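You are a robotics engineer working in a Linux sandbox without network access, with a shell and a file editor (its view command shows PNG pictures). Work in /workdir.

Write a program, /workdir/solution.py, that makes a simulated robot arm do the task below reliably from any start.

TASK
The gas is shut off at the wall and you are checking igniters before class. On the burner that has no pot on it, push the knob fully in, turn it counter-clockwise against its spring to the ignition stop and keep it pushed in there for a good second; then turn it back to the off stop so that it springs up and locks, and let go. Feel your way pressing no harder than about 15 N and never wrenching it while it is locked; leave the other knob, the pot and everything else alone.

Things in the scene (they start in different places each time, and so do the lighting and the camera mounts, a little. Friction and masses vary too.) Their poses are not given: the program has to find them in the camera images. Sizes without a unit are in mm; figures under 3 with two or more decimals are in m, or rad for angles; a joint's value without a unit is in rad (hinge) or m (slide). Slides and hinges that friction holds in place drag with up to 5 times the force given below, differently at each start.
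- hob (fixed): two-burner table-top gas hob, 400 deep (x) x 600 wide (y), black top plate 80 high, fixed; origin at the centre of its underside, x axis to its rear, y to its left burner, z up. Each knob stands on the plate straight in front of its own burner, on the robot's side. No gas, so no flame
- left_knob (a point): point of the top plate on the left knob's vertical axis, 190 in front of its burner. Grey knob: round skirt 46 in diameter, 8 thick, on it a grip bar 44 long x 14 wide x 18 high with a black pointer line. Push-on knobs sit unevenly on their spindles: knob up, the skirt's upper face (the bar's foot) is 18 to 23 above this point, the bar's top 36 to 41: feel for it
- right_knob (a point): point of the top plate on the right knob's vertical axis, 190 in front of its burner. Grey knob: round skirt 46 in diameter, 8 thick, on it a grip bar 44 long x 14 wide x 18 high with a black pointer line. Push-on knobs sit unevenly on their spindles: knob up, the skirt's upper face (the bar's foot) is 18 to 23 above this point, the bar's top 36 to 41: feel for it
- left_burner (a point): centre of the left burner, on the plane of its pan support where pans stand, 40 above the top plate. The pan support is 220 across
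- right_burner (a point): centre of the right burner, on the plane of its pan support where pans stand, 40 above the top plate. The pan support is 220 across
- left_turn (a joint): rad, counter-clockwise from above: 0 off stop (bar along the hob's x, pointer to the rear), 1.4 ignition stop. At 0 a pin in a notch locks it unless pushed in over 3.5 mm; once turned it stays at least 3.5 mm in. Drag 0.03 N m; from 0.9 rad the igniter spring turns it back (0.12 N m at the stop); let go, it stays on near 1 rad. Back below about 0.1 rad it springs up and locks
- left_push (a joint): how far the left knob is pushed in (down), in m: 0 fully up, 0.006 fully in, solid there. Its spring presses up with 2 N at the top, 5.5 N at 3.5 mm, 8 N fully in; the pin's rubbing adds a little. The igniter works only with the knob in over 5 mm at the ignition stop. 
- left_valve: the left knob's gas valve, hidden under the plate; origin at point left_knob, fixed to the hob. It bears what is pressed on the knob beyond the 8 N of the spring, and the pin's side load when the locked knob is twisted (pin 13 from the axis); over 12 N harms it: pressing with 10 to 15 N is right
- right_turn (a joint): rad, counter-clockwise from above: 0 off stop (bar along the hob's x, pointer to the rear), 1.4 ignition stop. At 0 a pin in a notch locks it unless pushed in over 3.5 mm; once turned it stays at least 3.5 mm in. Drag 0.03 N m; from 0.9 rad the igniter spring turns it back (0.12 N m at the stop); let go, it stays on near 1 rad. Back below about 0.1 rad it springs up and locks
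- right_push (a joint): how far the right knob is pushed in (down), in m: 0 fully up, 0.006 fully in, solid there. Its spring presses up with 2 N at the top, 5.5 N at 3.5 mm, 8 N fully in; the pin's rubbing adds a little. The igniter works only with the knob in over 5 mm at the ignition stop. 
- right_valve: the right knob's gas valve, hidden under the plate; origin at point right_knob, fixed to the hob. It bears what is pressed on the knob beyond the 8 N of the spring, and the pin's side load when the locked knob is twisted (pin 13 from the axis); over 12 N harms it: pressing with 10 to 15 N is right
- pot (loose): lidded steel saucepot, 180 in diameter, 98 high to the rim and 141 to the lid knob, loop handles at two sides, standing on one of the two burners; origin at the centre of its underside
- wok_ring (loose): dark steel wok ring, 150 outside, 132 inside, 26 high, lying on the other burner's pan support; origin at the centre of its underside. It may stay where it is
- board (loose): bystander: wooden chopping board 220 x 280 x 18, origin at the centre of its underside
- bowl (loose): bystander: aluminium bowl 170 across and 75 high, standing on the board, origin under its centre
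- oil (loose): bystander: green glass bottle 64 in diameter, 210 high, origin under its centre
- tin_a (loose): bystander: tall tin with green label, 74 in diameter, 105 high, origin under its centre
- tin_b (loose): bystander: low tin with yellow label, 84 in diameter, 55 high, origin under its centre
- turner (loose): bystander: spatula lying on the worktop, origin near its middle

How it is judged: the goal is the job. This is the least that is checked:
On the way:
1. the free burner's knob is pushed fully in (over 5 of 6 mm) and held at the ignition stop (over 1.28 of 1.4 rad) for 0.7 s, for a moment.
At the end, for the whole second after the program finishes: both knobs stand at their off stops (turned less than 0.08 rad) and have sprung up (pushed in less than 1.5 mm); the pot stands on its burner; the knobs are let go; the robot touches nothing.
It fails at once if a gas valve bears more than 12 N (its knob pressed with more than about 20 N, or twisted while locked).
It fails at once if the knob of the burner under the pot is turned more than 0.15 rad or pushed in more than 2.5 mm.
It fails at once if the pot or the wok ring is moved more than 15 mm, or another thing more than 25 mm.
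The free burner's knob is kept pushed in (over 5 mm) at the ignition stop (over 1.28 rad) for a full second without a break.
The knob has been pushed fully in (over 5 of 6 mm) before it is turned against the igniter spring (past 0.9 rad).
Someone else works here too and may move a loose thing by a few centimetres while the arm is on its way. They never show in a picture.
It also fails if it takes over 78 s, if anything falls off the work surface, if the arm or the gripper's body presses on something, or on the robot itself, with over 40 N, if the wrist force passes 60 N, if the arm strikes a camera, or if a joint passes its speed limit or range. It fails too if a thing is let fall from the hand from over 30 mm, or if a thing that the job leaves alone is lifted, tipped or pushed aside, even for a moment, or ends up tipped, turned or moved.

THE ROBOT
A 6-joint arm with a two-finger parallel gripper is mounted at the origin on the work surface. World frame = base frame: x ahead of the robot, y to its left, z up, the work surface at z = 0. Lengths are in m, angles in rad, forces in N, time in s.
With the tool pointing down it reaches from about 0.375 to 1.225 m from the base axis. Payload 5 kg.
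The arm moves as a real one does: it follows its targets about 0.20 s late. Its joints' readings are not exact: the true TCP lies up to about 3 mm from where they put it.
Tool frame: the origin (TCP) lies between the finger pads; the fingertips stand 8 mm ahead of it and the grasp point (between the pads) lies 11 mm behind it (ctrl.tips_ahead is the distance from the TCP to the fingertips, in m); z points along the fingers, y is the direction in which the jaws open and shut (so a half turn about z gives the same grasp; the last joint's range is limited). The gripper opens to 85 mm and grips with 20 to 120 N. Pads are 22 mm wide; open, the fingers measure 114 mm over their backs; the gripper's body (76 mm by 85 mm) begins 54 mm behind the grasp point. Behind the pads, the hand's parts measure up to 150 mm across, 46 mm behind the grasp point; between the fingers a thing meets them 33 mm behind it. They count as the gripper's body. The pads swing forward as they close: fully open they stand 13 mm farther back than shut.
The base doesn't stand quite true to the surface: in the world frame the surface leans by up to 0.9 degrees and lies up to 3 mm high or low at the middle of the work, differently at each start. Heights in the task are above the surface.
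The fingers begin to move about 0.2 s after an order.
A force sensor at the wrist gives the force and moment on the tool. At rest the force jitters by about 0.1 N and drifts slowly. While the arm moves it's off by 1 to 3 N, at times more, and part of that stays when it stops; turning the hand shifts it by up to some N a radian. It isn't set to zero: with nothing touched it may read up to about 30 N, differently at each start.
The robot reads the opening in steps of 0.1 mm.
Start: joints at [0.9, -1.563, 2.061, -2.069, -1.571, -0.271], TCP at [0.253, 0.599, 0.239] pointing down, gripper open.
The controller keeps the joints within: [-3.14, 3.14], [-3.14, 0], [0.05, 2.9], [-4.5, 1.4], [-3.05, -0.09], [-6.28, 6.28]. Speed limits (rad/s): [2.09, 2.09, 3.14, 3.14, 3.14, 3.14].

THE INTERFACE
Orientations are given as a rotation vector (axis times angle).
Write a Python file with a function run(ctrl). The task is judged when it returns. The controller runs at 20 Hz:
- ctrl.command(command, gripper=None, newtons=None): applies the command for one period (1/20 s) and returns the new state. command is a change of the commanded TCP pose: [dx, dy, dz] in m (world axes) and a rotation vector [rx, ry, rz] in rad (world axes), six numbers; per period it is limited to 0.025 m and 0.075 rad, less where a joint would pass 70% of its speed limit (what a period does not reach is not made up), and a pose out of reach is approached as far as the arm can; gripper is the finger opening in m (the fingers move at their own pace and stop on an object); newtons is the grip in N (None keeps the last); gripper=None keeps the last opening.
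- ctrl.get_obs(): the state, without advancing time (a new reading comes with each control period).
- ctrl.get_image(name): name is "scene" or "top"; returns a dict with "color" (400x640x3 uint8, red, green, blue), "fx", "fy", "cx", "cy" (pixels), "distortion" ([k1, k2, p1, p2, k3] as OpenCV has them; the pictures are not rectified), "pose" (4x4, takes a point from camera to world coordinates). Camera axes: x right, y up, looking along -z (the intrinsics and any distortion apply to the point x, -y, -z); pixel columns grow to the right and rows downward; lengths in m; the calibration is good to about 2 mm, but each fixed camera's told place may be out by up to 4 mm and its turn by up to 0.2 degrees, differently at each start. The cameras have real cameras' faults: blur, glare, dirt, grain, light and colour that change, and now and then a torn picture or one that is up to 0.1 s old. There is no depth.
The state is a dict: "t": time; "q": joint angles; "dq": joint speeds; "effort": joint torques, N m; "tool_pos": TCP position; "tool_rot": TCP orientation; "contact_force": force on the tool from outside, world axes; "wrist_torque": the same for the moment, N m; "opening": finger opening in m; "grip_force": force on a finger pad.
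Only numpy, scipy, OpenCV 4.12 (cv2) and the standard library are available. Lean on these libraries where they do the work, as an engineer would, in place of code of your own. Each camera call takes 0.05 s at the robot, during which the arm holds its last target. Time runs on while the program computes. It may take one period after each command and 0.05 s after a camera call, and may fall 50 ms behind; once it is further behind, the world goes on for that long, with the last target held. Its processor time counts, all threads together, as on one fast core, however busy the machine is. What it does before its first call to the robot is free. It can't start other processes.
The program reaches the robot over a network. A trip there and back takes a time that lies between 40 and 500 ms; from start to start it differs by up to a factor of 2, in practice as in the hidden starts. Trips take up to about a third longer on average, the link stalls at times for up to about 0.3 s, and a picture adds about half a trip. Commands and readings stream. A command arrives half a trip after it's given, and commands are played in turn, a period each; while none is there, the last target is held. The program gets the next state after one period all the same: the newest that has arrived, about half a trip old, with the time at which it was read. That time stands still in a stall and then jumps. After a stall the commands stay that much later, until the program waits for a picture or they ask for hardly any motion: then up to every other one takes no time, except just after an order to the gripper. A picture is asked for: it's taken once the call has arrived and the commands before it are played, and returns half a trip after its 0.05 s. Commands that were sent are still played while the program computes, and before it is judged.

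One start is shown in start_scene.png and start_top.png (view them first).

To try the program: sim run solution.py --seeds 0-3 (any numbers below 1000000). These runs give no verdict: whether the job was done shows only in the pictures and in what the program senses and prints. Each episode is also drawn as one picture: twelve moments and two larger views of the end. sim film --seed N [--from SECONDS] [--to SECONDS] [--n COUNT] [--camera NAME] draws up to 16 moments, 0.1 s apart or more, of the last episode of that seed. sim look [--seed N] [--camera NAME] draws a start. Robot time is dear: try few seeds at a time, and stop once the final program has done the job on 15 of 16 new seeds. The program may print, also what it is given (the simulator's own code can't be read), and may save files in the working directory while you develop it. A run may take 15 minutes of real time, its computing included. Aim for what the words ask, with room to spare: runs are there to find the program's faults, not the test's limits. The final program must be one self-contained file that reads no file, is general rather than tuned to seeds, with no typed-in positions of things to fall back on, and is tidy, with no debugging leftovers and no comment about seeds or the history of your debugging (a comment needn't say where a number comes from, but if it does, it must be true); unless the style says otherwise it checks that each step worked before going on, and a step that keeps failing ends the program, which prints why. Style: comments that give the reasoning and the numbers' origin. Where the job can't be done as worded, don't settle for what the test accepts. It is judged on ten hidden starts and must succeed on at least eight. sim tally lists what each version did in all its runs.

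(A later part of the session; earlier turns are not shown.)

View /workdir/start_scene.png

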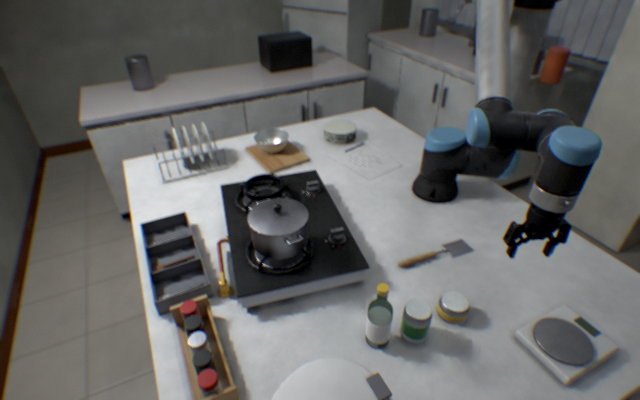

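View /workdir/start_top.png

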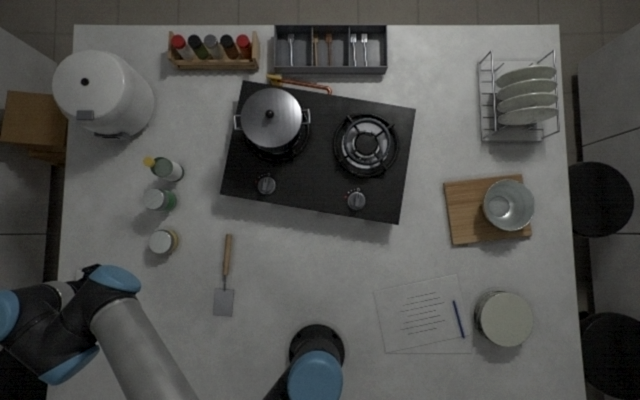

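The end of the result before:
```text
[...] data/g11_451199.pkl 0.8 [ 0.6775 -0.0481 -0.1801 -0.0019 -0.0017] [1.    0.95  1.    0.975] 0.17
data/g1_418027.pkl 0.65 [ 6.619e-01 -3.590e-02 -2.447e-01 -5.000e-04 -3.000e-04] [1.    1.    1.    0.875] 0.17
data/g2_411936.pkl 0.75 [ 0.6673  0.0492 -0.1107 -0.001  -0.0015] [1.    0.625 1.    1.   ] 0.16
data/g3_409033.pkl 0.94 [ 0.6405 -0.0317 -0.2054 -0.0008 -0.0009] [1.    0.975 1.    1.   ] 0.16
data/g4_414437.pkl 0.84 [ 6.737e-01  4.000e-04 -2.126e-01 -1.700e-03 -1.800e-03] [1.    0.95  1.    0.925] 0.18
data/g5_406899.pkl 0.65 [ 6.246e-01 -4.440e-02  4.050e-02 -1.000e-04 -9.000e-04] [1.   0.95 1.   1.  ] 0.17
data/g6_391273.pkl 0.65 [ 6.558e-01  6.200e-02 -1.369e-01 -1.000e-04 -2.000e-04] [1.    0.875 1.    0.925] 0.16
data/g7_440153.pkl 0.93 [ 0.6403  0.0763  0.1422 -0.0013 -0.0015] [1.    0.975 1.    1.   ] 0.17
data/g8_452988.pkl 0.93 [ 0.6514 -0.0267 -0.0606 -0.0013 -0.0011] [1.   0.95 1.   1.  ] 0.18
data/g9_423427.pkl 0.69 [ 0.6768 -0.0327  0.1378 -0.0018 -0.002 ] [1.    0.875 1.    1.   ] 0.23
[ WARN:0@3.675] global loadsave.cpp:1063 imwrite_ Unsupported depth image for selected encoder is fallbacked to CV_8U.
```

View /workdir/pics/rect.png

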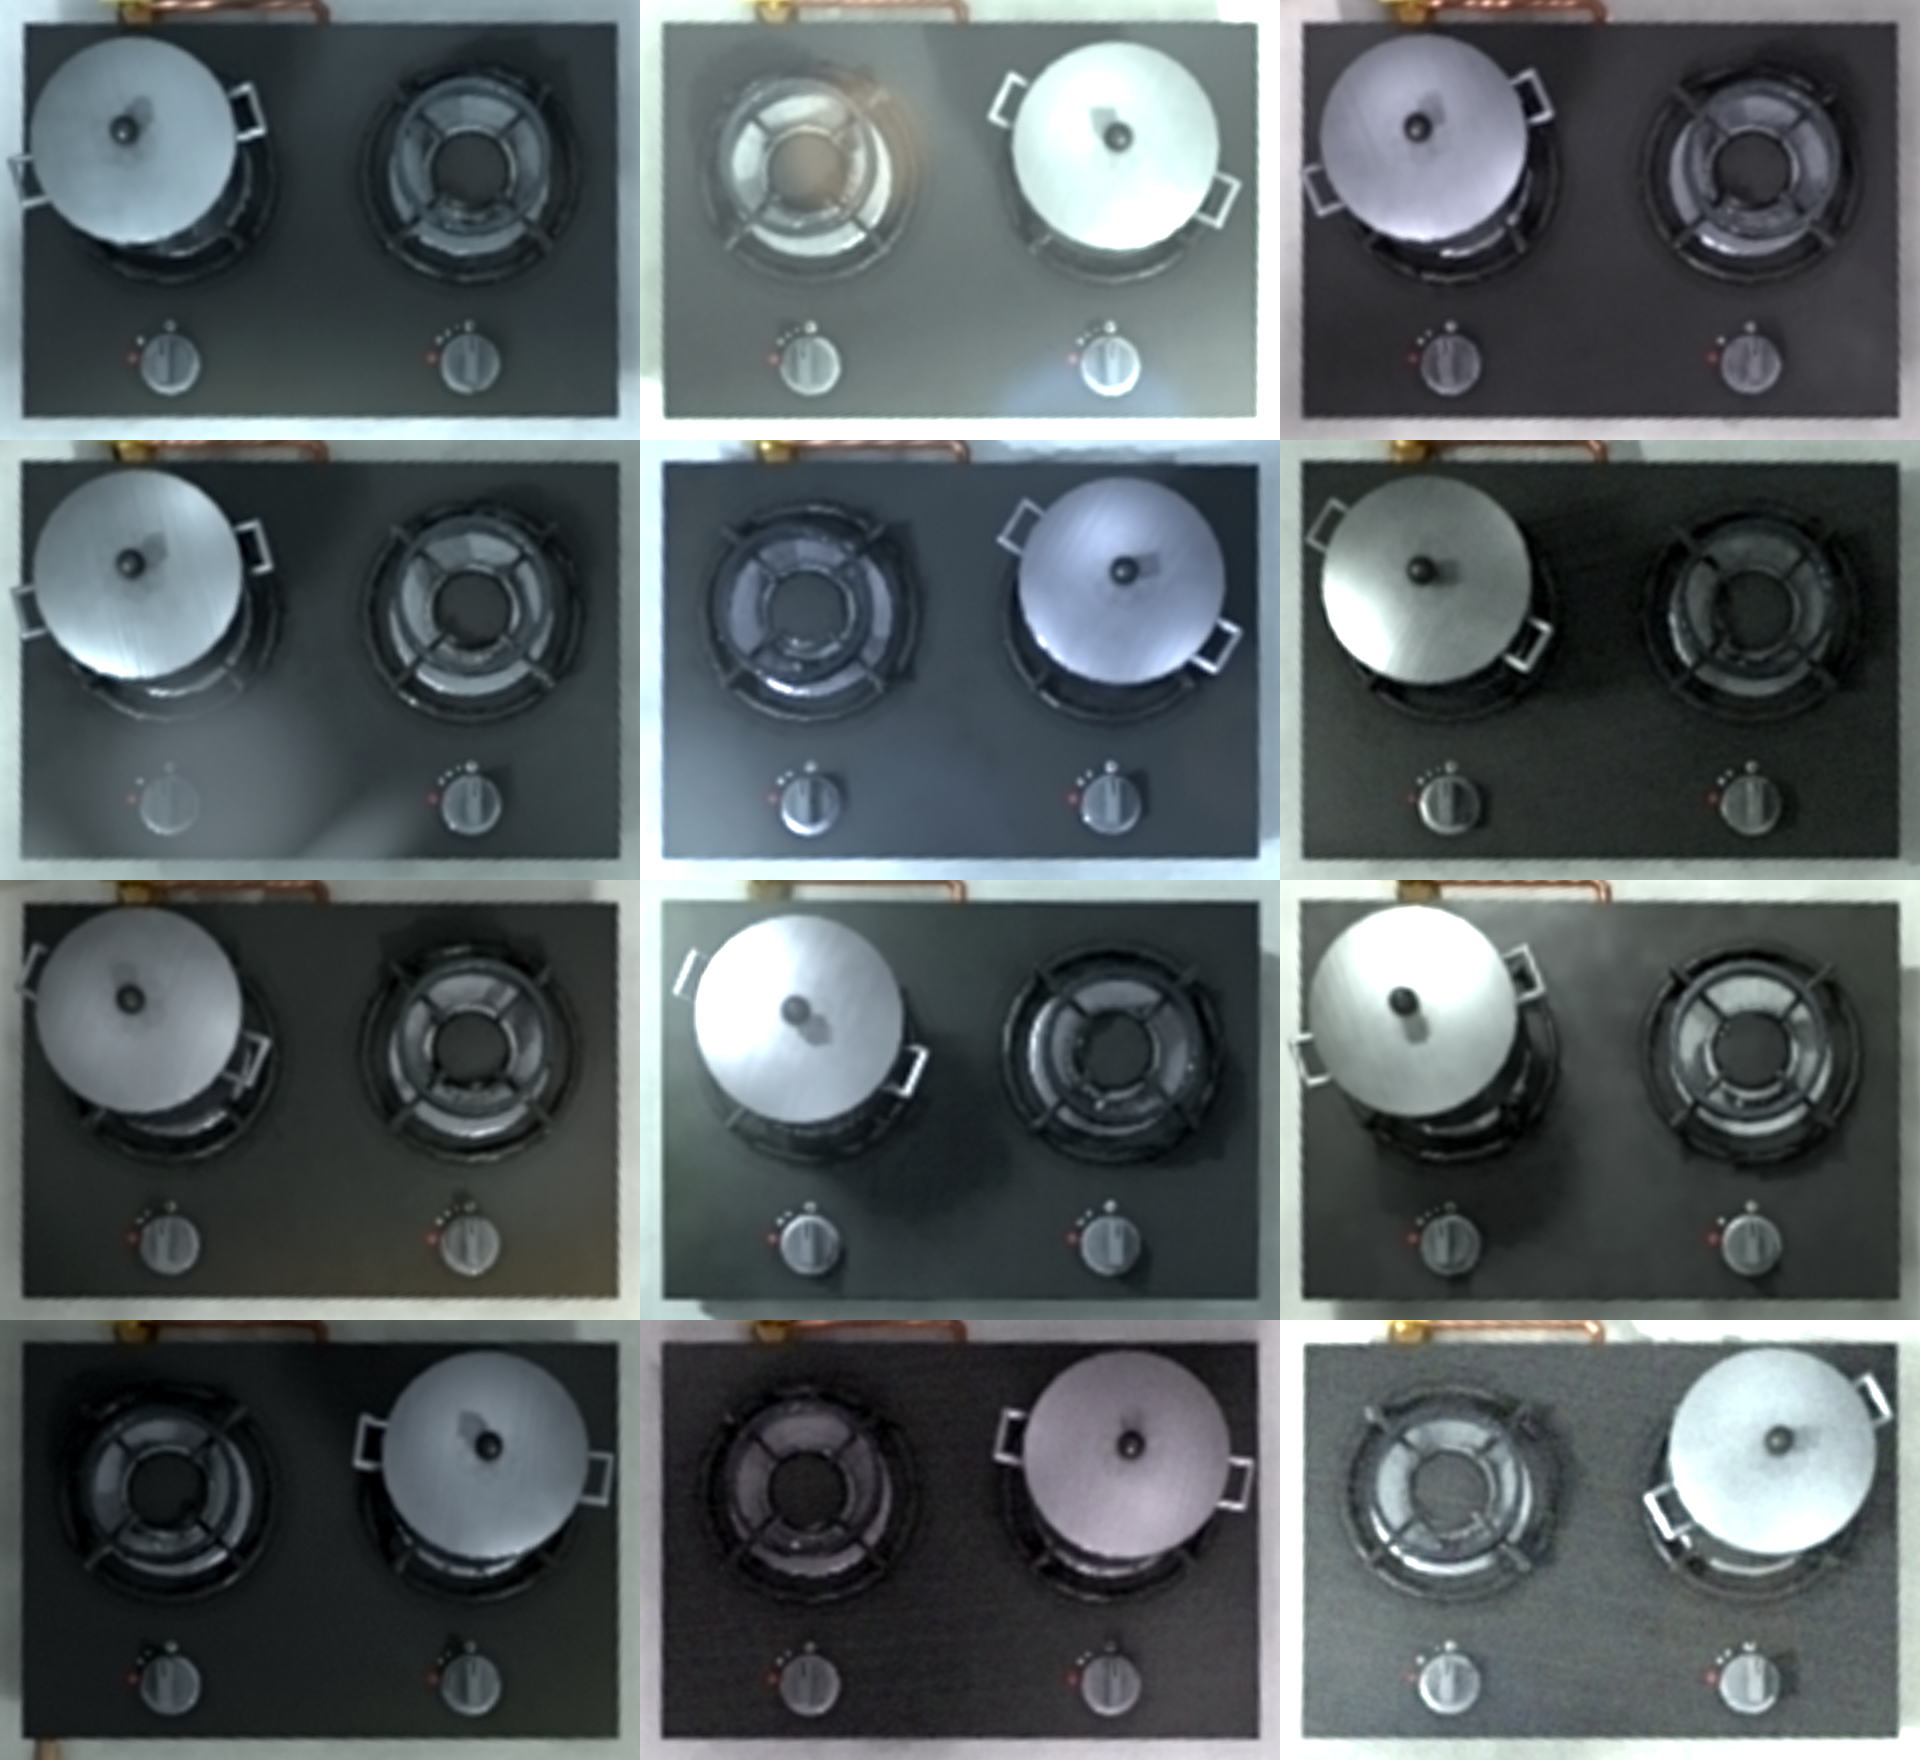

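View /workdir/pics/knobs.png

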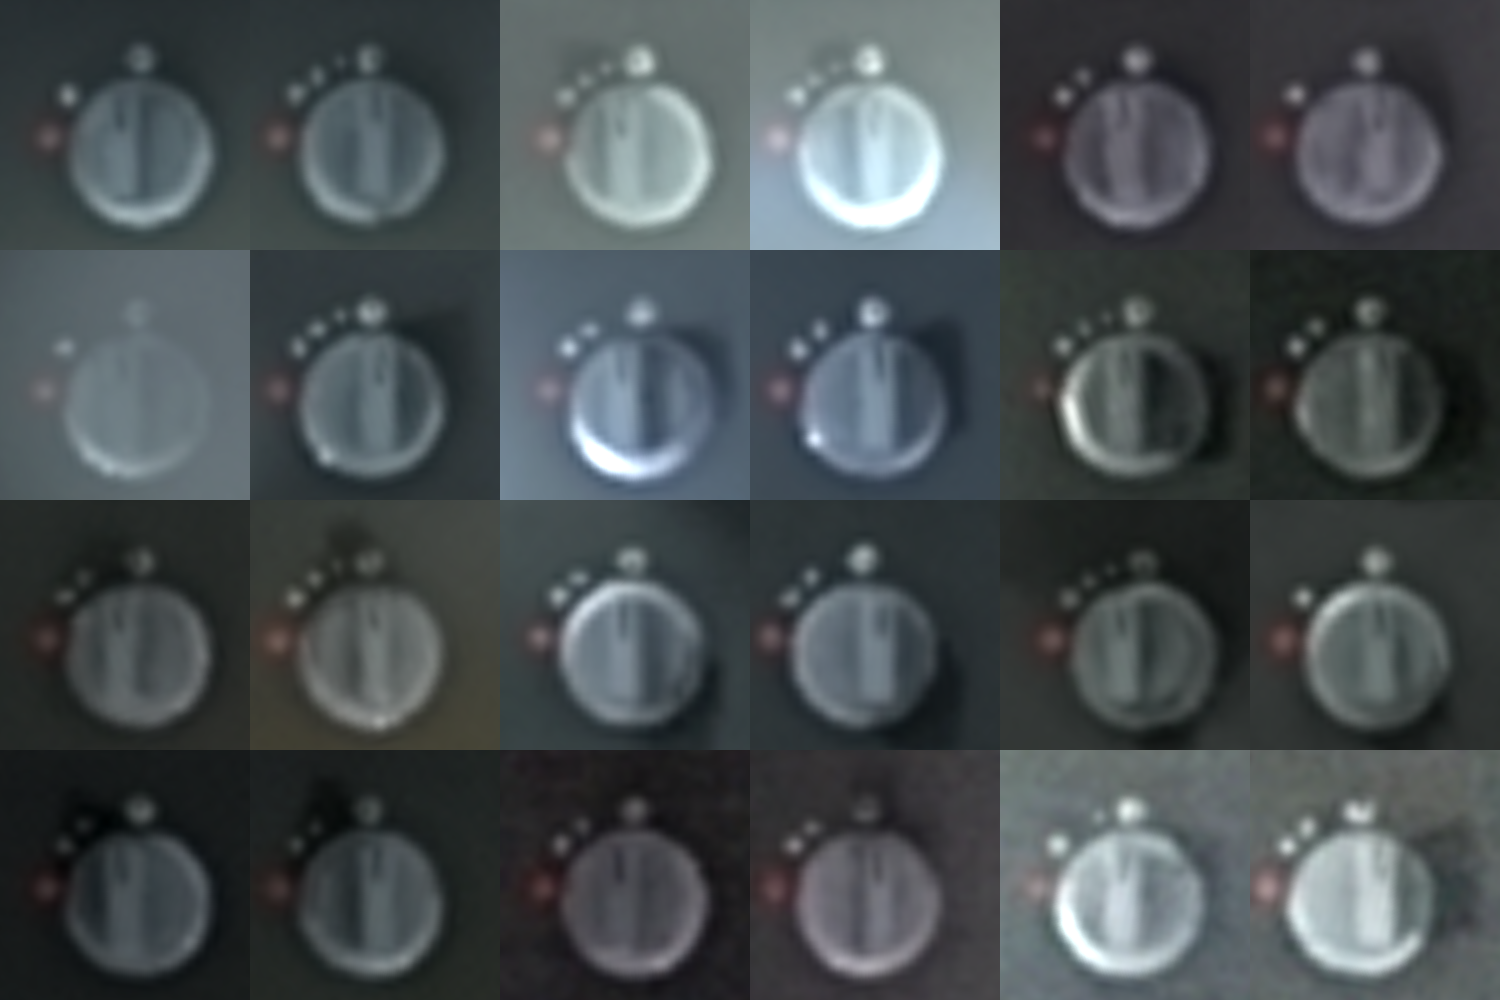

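```bash
cd /workdir; sed '/^if __name__/,$d' vis.py > exp1.py; cat >> exp1.py <<'E'
from scipy.spatial.transform import Rotation as R
import pickle
def run(ctrl):
    cam=stack([ctrl.get_image('top') for _ in range(3)])
    sc,h=coarse(cam); h,inl=refine(cam,h)
    a=np.linspace(0,6.28,40)
    br=[np.median(sample(cam,to_world(h,.045+np.outer([.03,.05,.07],np.cos(a)),s*.15+np.outer([.03,.05,.07],np.sin(a)),.225))) for s in (1,-1)]
    s=1 if br[0]<br[1] else -1
    k=to_world(h,-.145,s*.15,.08); print(h,br,k)
    o=ctrl.get_obs(); st={'p':o['tool_pos'].copy(),'o':o}
    m=R.from_rotvec(o['tool_rot']).as_matrix(); st['yaw']=np.arctan2(m[1,0],m[0,0])
    L=[]
    def step(d=(0,0,0),dy=0,g=None,tag=''):
        o=ctrl.command(np.r_[d,0,0,dy],gripper=g,newtons=20); st['p']=st['p']+d; st['yaw']+=dy; st['o']=o
        L.append((tag,st['p'].copy(),st['yaw'],o)); return o
    def move(p,yaw,T,g=None,tag='move'):
        n=int(T*20); u=np.linspace(0,1,n+1); w=np.diff(u**3*(10-15*u+6*u*u)); d=p-st['p']; dy=yaw-st['yaw']
        for x in w: step(d*x,dy*x,g,tag)
    def wait(T,g=None,tag='wait'):
        return np.mean([step(g=g,tag=tag)['contact_force'] for _ in range(int(T*20))][-5:],0)
    def probe(dirn,v,thr,mx,tag):
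        f0=wait(.8,tag=tag+'0')
        for i in range(int(mx/v*20)):
            o=step(dirn*v/20,tag=tag)
            if -(o['contact_force']-f0)@dirn>thr: break
        p=o['tool_pos'].copy(); wait(.8,tag=tag+'h'); return p
    Z=np.array([0,0,1.]); X=np.array([np.cos(h[2]),np.sin(h[2]),0]); Y=np.cross(Z,X)
    try:
        move(k+Z*.2,h[2]+np.pi/2,3,0.)
        move(k+Z*.06,h[2]+np.pi/2,1.5)
        p=probe(-Z,.004,3,.03,'top')
        f=probe(-Z,.001,7,.008,'top2')
        top=p[2]+.001
        move(np.r_[k[:2],top+.006],st['yaw'],1); wait(1.5,.064)
        move(np.r_[k[:2],top-.016],st['yaw'],1); c=st['p'].copy()
        a=probe(X,.002,2,.02,'xp'); move(c,st['yaw'],1)
        b=probe(-X,.002,2,.02,'xm'); c=c+X*(((a+b)/2-c)@X); move(c,st['yaw'],1)
        print((a-b)@X,st['o']['opening'],c-k)
        move(c+Z*.025,st['yaw'],1); wait(.8); move(st['p'],h[2],4,tag='rot'); wait(1,.034)
        move(c+Z*.006,st['yaw'],1); c=st['p'].copy()
        a=probe(Y,.002,2,.02,'yp'); move(c,st['yaw'],1)
        b=probe(-Y,.002,2,.02,'ym'); c=c+Y*(((a+b)/2-c)@Y); move(c,st['yaw'],1)
        print((a-b)@Y,st['o']['opening'],c-k)
        move(c+Z*.05,st['yaw'],1)
    finally: pickle.dump(L,open('data/log.pkl','wb'))
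E
cat > plot.py <<'E'
import pickle,sys,numpy as np,cv2
from scipy.spatial.transform import Rotation as R
def load(f):
    L=pickle.load(open(f,'rb'))
    D={k:np.array([l[3][k] for l in L]) for k in L[0][3]}
    D['tag']=[l[0] for l in L]; D['cp']=np.array([l[1] for l in L]); D['cy']=np.array([l[2] for l in L])
    m=R.from_rotvec(D['tool_rot']).as_matrix(); D['yaw']=np.arctan2(m[:,1,0],m[:,0,0]); return D
def plot(t,rows,tags,out='pics/plot.png',W=1800,H=190):
    im=np.full((H*len(rows)+30,W,3),255,np.uint8); cols=[(0,0,220),(0,150,0),(220,0,0),(0,0,0)]
    X=lambda a:(70+(a-t[0])/(t[-1]-t[0])*(W-80))
    for s in range(int(t[0])+1,int(t[-1])+1):
        cv2.line(im,(int(X(s)),0),(int(X(s)),H*len(rows)),(235,)*3)
        if s%2==0: cv2.putText(im,str(s),(int(X(s))-8,H*len(rows)+20),0,.45,(0,0,0))
    for r,(nm,y) in enumerate(rows):
        y=y.reshape(len(t),-1); lo,hi=y.min(),y.max()+1e-9; Y=lambda a:r*H+H-10-(a-lo)/(hi-lo)*(H-25)
        for v in np.linspace(lo,hi,5):
            cv2.line(im,(70,int(Y(v))),(W,int(Y(v))),(220,)*3); cv2.putText(im,'%.3f'%v,(2,int(Y(v))),0,.4,(0,0,0))
        for j in range(y.shape[1]): cv2.polylines(im,[np.c_[X(t),Y(y[:,j])].astype(np.int32)],False,cols[j%4],1,cv2.LINE_AA)
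        cv2.putText(im,nm,(80,r*H+14),0,.5,(0,0,0))
    n=0
    for i in range(1,len(t)):
        if tags[i]!=tags[i-1]: n+=1; cv2.putText(im,tags[i],(int(X(t[i])),25+12*(n%3)),0,.4,(150,0,150))
    cv2.imwrite(out,im)
if __name__=='__main__':
    D=load(sys.argv[1]); m=(D['t']>float(sys.argv[2]))&(D['t']<float(sys.argv[3])); i=np.argmax(m)
    F=D['contact_force']-D['contact_force'][i]; T=D['wrist_torque']-D['wrist_torque'][i]
    plot(D['t'][m],[('Fxy',F[m,:2]),('Fz',F[m,2]),('Txy',T[m,:2]),('Tz',T[m,2]),('xy mm',(D['tool_pos']-D['tool_pos'][i])[m,:2]*1e3),('z mm',np.c_[D['tool_pos'][m,2],D['cp'][m,2]]*1e3),('yaw',np.c_[D['yaw'][m],D['cy'][m]]),('open/grip',np.c_[D['opening'][m]*1e3,D['grip_force'][m]])],list(np.array(D['tag'])[m]))
E
sim run exp1.py --seeds 0; python3 plot.py data/log.pkl 6 100
```

View /workdir/pics/plot.png

```text
seed 0: ran (62.28 s, 0.12 s of it while the program computed)
  peaks (forces smoothed over 0.04 s; joint_speed as a share of its limit): {'wrist_N': 16.03, 'joint_speed': 0.57}
  printed:
    [ 6.61928641e-01 -3.58791703e-02 -2.44708921e-01 -4.96057162e-04
     -3.53563429e-04] [np.float32(108.205696), np.float32(40.74089)] [ 0.48490741 -0.14628063  0.08      ]
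    0.02053030355780095 0.063936 [-0.00310042  0.00077422  0.03212857]
    0.020507015238407526 0.033984 [-0.00352574 -0.00092903  0.03812857]
seed 0 drawn, picture: /workdir/pics/film_13_0.png
1 run
```

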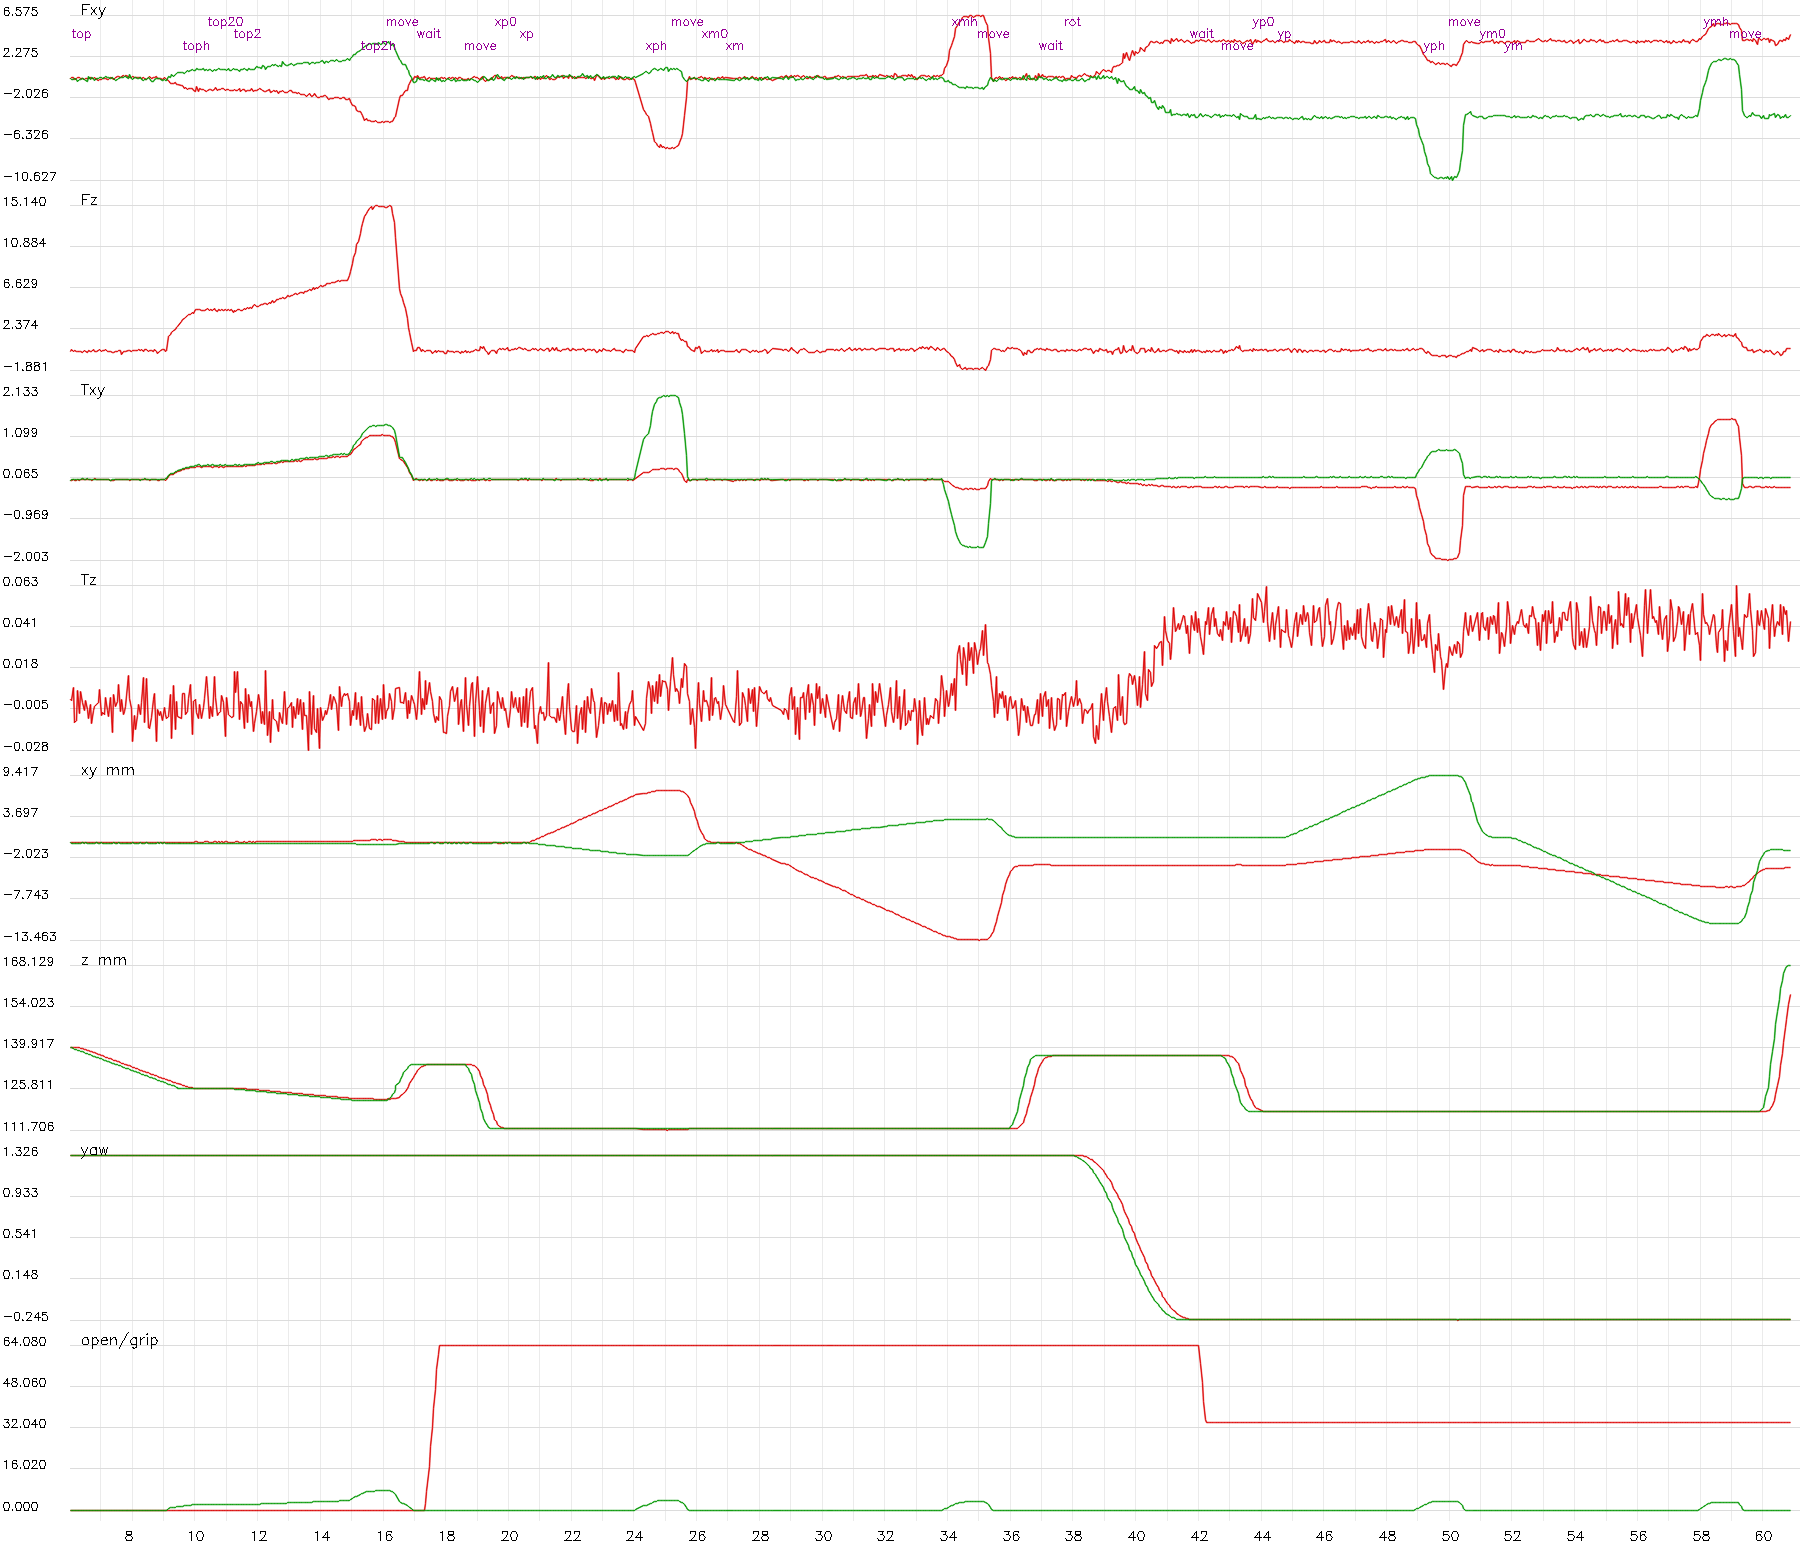

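```bash
cd /workdir; python3 -c "
from plot import *
np.set_printoptions(precision=3,suppress=True,linewidth=150)
D=load('data/log.pkl');dt=np.diff(D['t']);print(np.unique(dt.round(3),return_counts=True))
for a,b in((8.9,10.3),(14.6,16.0),(23.8,25),(48.8,49.7)):
  m=np.where((D['t']>a)&(D['t']<b))[0]
  for i in m: print('%.2f'%D['t'][i],D['tag'][i],D['tool_pos'][i]*1e3,(D['cp'][i]-D['tool_pos'][i])*1e3,D['contact_force'][i]-D['contact_force'][m[0]],'%.2f'%D['grip_force'][i])
  print()
"
```

View /workdir/pics/film_13_0.png

```text
(array([0.   , 0.008, 0.017, 0.033, 0.042, 0.05 , 0.058, 0.067, 0.117, 0.142, 0.175, 0.2  , 0.217, 0.242, 0.25 , 0.3  ]), array([ 24,   1,   1,  35, 218, 659, 224,  31,   2,   1,   1,   1,   1,   1,   1,   1]))
8.92 top [ 484.88  -146.291  129.607] [ 0.028  0.011 -1.207] [0. 0. 0.] 0.00
8.97 top [ 484.888 -146.301  129.407] [ 0.019  0.021 -1.207] [-0.064 -0.138  0.074] 0.00
9.02 top [ 484.884 -146.29   129.213] [ 0.024  0.009 -1.213] [0.109 0.002 0.055] 0.00
9.07 top [ 484.896 -146.297  129.016] [ 0.011  0.017 -1.216] [-0.017 -0.162 -0.161] 0.00
9.11 top [ 484.896 -146.296  128.843] [ 0.012  0.015 -1.243] [-0.123 -0.132 -0.018] 0.00
9.17 top [ 484.919 -146.311  128.643] [-0.012  0.031 -1.243] [-0.236  0.248  1.443] 0.72
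9.22 top [ 484.923 -146.324  128.463] [-0.015  0.043 -1.263] [-0.455  0.15   1.643] 0.81
9.25 top [ 484.934 -146.33   128.337] [-0.026  0.049 -1.337] [-0.505  0.445  1.825] 0.87
9.31 top [ 484.932 -146.331  128.11 ] [-0.024  0.051 -1.31 ] [-0.481  0.268  1.987] 0.98
9.37 top [ 484.945 -146.332  127.892] [-0.037  0.051 -1.292] [-0.344  0.503  2.083] 1.09
9.42 top [ 484.95  -146.331  127.698] [-0.043  0.051 -1.298] [-0.555  0.609  2.309] 1.18
9.45 top [ 484.968 -146.343  127.587] [-0.061  0.062 -1.387] [-0.604  0.654  2.429] 1.24
9.45 top [ 484.968 -146.343  127.587] [-0.061  0.062 -1.587] [-0.604  0.654  2.429] 1.24
9.57 top [ 484.975 -146.338  127.129] [-0.068  0.058 -1.329] [-0.686  0.723  2.975] 1.46
9.60 toph [ 484.968 -146.334  126.984] [-0.06   0.054 -1.184] [-0.654  0.694  3.153] 1.52
9.67 toph [ 484.962 -146.335  126.765] [-0.055  0.055 -0.965] [-1.037  0.638  3.264] 1.63
9.70 toph [ 484.973 -146.335  126.672] [-0.066  0.055 -0.872] [-0.914  0.742  3.388] 1.68
9.77 toph [ 484.982 -146.351  126.47 ] [-0.074  0.07  -0.67 ] [-1.15   0.901  3.617] 1.78
9.81 toph [ 484.995 -146.366  126.355] [-0.088  0.086 -0.555] [-1.055  0.75   3.654] 1.84
9.87 toph [ 484.992 -146.34   126.173] [-0.085  0.06  -0.373] [-1.052  0.863  3.653] 1.92
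9.92 toph [ 484.985 -146.355  126.073] [-0.077  0.074 -0.273] [-1.069  0.983  3.912] 1.96
9.97 toph [ 485.    -146.357  126.019] [-0.092  0.076 -0.219] [-1.263  0.878  3.824] 1.99
10.02 toph [ 485.004 -146.364  125.991] [-0.097  0.083 -0.191] [-1.282  0.908  4.157] 2.01
10.06 toph [ 485.005 -146.344  125.961] [-0.097  0.063 -0.161] [-0.855  1.142  4.142] 2.02
10.11 toph [ 485.001 -146.354  125.947] [-0.093  0.073 -0.147] [-1.3    1.04   4.174] 2.03
10.16 toph [ 484.998 -146.341  125.935] [-0.091  0.061 -0.135] [-1.058  1.037  4.166] 2.03
10.21 toph [ 484.997 -146.349  125.926] [-0.09   0.069 -0.126] [-1.086  0.993  4.036] 2.03
10.27 toph [ 485.001 -146.361  125.929] [-0.093  0.08  -0.129] [-1.142  1.128  4.044] 2.04

14.61 top2 [ 485.09  -146.403  122.907] [-0.182  0.122 -0.557] [0. 0. 0.] 3.51
14.67 top2 [ 485.067 -146.395  122.832] [-0.16   0.114 -0.532] [ 0.001 -0.048  0.114] 3.54
14.71 top2 [ 485.085 -146.397  122.809] [-0.178  0.116 -0.559] [0.092 0.048 0.041] 3.56
14.76 top2 [ 485.071 -146.396  122.761] [-0.164  0.115 -0.561] [0.042 0.071 0.029] 3.58
14.82 top2 [ 485.082 -146.395  122.696] [-0.175  0.115 -0.546] [-0.097  0.088  0.087] 3.61
14.87 top2 [ 485.077 -146.408  122.656] [-0.169  0.127 -0.556] [-0.144  0.236  0.077] 3.64
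14.92 top2 [ 485.088 -146.395  122.61 ] [-0.181  0.115 -0.56 ] [-0.02   0.067  0.576] 3.88
14.95 top2 [ 485.105 -146.407  122.595] [-0.197  0.126 -0.595] [-0.314  0.27   0.958] 4.08
15.02 top2 [ 485.117 -146.42   122.547] [-0.209  0.139 -0.597] [-0.719  0.437  1.85 ] 4.48
15.07 top2 [ 485.143 -146.426  122.531] [-0.236  0.145 -0.631] [-0.769  0.707  2.416] 4.78
15.12 top2 [ 485.144 -146.428  122.489] [-0.236  0.148 -0.639] [-0.885  0.716  2.991] 5.08
15.17 top2 [ 485.173 -146.456  122.49 ] [-0.265  0.176 -0.69 ] [-1.239  0.95   3.758] 5.37
15.21 top2 [ 485.196 -146.481  122.476] [-0.289  0.201 -0.726] [-1.335  0.974  4.069] 5.62
15.27 top2h [ 485.195 -146.486  122.416] [-0.287  0.205 -0.666] [-1.418  1.11   4.942] 5.96
15.32 top2h [ 485.211 -146.483  122.382] [-0.304  0.203 -0.632] [-1.589  1.195  5.534] 6.26
15.36 top2h [ 485.232 -146.488  122.367] [-0.325  0.207 -0.617] [-1.784  1.316  5.909] 6.51
15.42 top2h [ 485.238 -146.51   122.342] [-0.331  0.229 -0.592] [-2.363  1.499  6.645] 6.84
15.47 top2h [ 485.263 -146.517  122.334] [-0.356  0.236 -0.584] [-2.141  1.601  7.01 ] 7.06
15.51 top2h [ 485.272 -146.52   122.319] [-0.364  0.239 -0.569] [-2.33   1.652  7.211] 7.18
15.57 top2h [ 485.274 -146.525  122.307] [-0.367  0.244 -0.557] [-2.345  1.855  7.503] 7.28
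15.62 top2h [ 485.28  -146.544  122.309] [-0.373  0.264 -0.559] [-2.402  1.751  7.722] 7.33
15.66 top2h [ 485.289 -146.536  122.314] [-0.381  0.255 -0.564] [-2.387  1.826  7.442] 7.35
15.72 top2h [ 485.29  -146.535  122.3  ] [-0.383  0.254 -0.55 ] [-2.417  1.879  7.666] 7.37
15.76 top2h [ 485.284 -146.543  122.303] [-0.377  0.262 -0.553] [-2.302  1.86   7.828] 7.38
15.82 top2h [ 485.276 -146.526  122.304] [-0.368  0.245 -0.554] [-2.531  1.778  7.863] 7.39
15.87 top2h [ 485.289 -146.545  122.297] [-0.381  0.264 -0.547] [-2.517  1.949  7.76 ] 7.39
15.92 top2h [ 485.283 -146.536  122.287] [-0.376  0.255 -0.537] [-2.545  1.739  7.732] 7.40
15.97 top2h [ 485.279 -146.536  122.288] [-0.371  0.255 -0.538] [-2.413  1.883  7.717] 7.40

23.81 xp [ 491.05  -147.825  112.09 ] [ 0.649 -0.151  0.039] [0. 0. 0.] 0.00
23.87 xp [ 491.144 -147.855  112.068] [ 0.651 -0.146  0.061] [-0.096  0.08  -0.071] 0.00
23.92 xp [ 491.246 -147.88   112.083] [ 0.647 -0.145  0.045] [ 0.032 -0.159 -0.07 ] 0.00
23.97 xp [ 491.345 -147.91   112.081] [ 0.645 -0.139  0.047] [ 0.003  0.012 -0.064] 0.00
24.02 xp [ 491.442 -147.937  112.085] [ 0.645 -0.137  0.044] [-0.121  0.101 -0.276] 0.00
24.06 xp [ 491.521 -147.953  112.067] [ 0.663 -0.145  0.061] [-0.467  0.039  0.133] 0.27
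24.06 xp [ 491.521 -147.953  112.067] [ 0.76  -0.169  0.061] [-0.467  0.039  0.133] 0.27
24.06 xp [ 491.521 -147.953  112.067] [ 0.857 -0.193  0.061] [-0.467  0.039  0.133] 0.27
24.06 xp [ 491.521 -147.953  112.067] [ 0.954 -0.217  0.061] [-0.467  0.039  0.133] 0.27
24.06 xp [ 491.521 -147.953  112.067] [ 1.051 -0.242  0.061] [-0.467  0.039  0.133] 0.27
24.30 xp [ 491.77  -147.98   111.966] [ 0.899 -0.239  0.162] [-3.206  0.406  1.391] 1.74
24.37 xph [ 491.77  -147.98   111.932] [ 0.899 -0.239  0.196] [-3.59   0.697  1.436] 1.85
24.41 xph [ 491.772 -147.975  111.918] [ 0.897 -0.244  0.21 ] [-3.719  0.686  1.513] 1.89
24.46 xph [ 491.811 -147.986  111.93 ] [ 0.858 -0.233  0.198] [-3.92  0.42  1.42] 2.01
24.52 xph [ 491.886 -148.009  111.919] [ 0.783 -0.21   0.21 ] [-4.64   0.596  1.671] 2.33
24.57 xph [ 491.943 -148.001  111.873] [ 0.726 -0.218  0.256] [-5.249  0.805  1.573] 2.72
24.60 xph [ 491.979 -148.02   111.836] [ 0.69  -0.198  0.292] [-5.675  0.865  1.701] 2.96
24.67 xph [ 492.048 -148.017  111.795] [ 0.621 -0.202  0.334] [-6.522  0.919  1.631] 3.28
24.72 xph [ 492.095 -148.014  111.789] [ 0.575 -0.205  0.34 ] [-6.819  0.84   1.642] 3.42
24.77 xph [ 492.091 -148.034  111.762] [ 0.578 -0.184  0.367] [-6.978  0.812  1.745] 3.51
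24.82 xph [ 492.094 -148.015  111.741] [ 0.575 -0.204  0.387] [-7.22   0.891  1.77 ] 3.56
24.86 xph [ 492.1   -148.023  111.719] [ 0.569 -0.196  0.41 ] [-6.86   0.939  1.779] 3.59
24.92 xph [ 492.086 -148.012  111.716] [ 0.583 -0.206  0.412] [-7.202  0.914  1.823] 3.61
24.95 xph [ 492.104 -148.009  111.72 ] [ 0.565 -0.21   0.408] [-7.057  0.795  1.747] 3.62

48.81 yp [ 483.73  -137.753  118.082] [0.185 0.688 0.047] [0. 0. 0.] 0.00
48.86 yp [ 483.736 -137.641  118.067] [0.203 0.672 0.062] [ 0.12  -0.075  0.072] 0.00
48.92 yp [ 483.769 -137.531  118.07 ] [0.194 0.66  0.058] [ 0.119 -0.136 -0.118] 0.09
48.97 yp [ 483.814 -137.461  118.096] [0.173 0.687 0.032] [-0.138 -0.748 -0.013] 0.40
49.02 yp [ 483.837 -137.396  118.109] [0.175 0.718 0.019] [-0.352 -1.259  0.026] 0.69
49.07 yp [ 483.852 -137.33   118.108] [0.184 0.749 0.02 ] [-0.353 -1.937  0.146] 1.00
49.12 yp [ 483.879 -137.265  118.12 ] [0.181 0.781 0.009] [-0.694 -2.458  0.067] 1.31
49.17 yph [ 483.874 -137.209  118.1  ] [0.187 0.726 0.028] [-1.219 -2.898 -0.036] 1.64
49.22 yph [ 483.915 -137.153  118.142] [ 0.145  0.669 -0.013] [-1.405 -3.616 -0.191] 1.96
49.27 yph [ 483.93  -137.095  118.148] [ 0.13   0.612 -0.02 ] [-1.622 -4.18  -0.391] 2.29
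49.32 yph [ 483.956 -137.045  118.16 ] [ 0.104  0.561 -0.032] [-1.871 -4.855 -0.226] 2.61
49.36 yph [ 483.958 -136.994  118.149] [ 0.102  0.511 -0.02 ] [-1.91  -5.235 -0.335] 2.85
49.41 yph [ 483.98  -136.95   118.174] [ 0.08   0.466 -0.045] [-2.038 -5.856 -0.484] 3.06
49.47 yph [ 483.982 -136.906  118.16 ] [ 0.078  0.423 -0.031] [-2.008 -6.09  -0.567] 3.22
49.52 yph [ 484.009 -136.919  118.196] [ 0.051  0.435 -0.067] [-2.215 -6.249 -0.602] 3.29
49.57 yph [ 483.976 -136.876  118.161] [ 0.084  0.393 -0.033] [-2.267 -6.272 -0.635] 3.34
49.62 yph [ 483.983 -136.884  118.172] [ 0.077  0.401 -0.044] [-2.196 -6.407 -0.624] 3.37
49.67 yph [ 484.001 -136.896  118.178] [ 0.06   0.413 -0.049] [-2.06 -6.39 -0.74] 3.38
```

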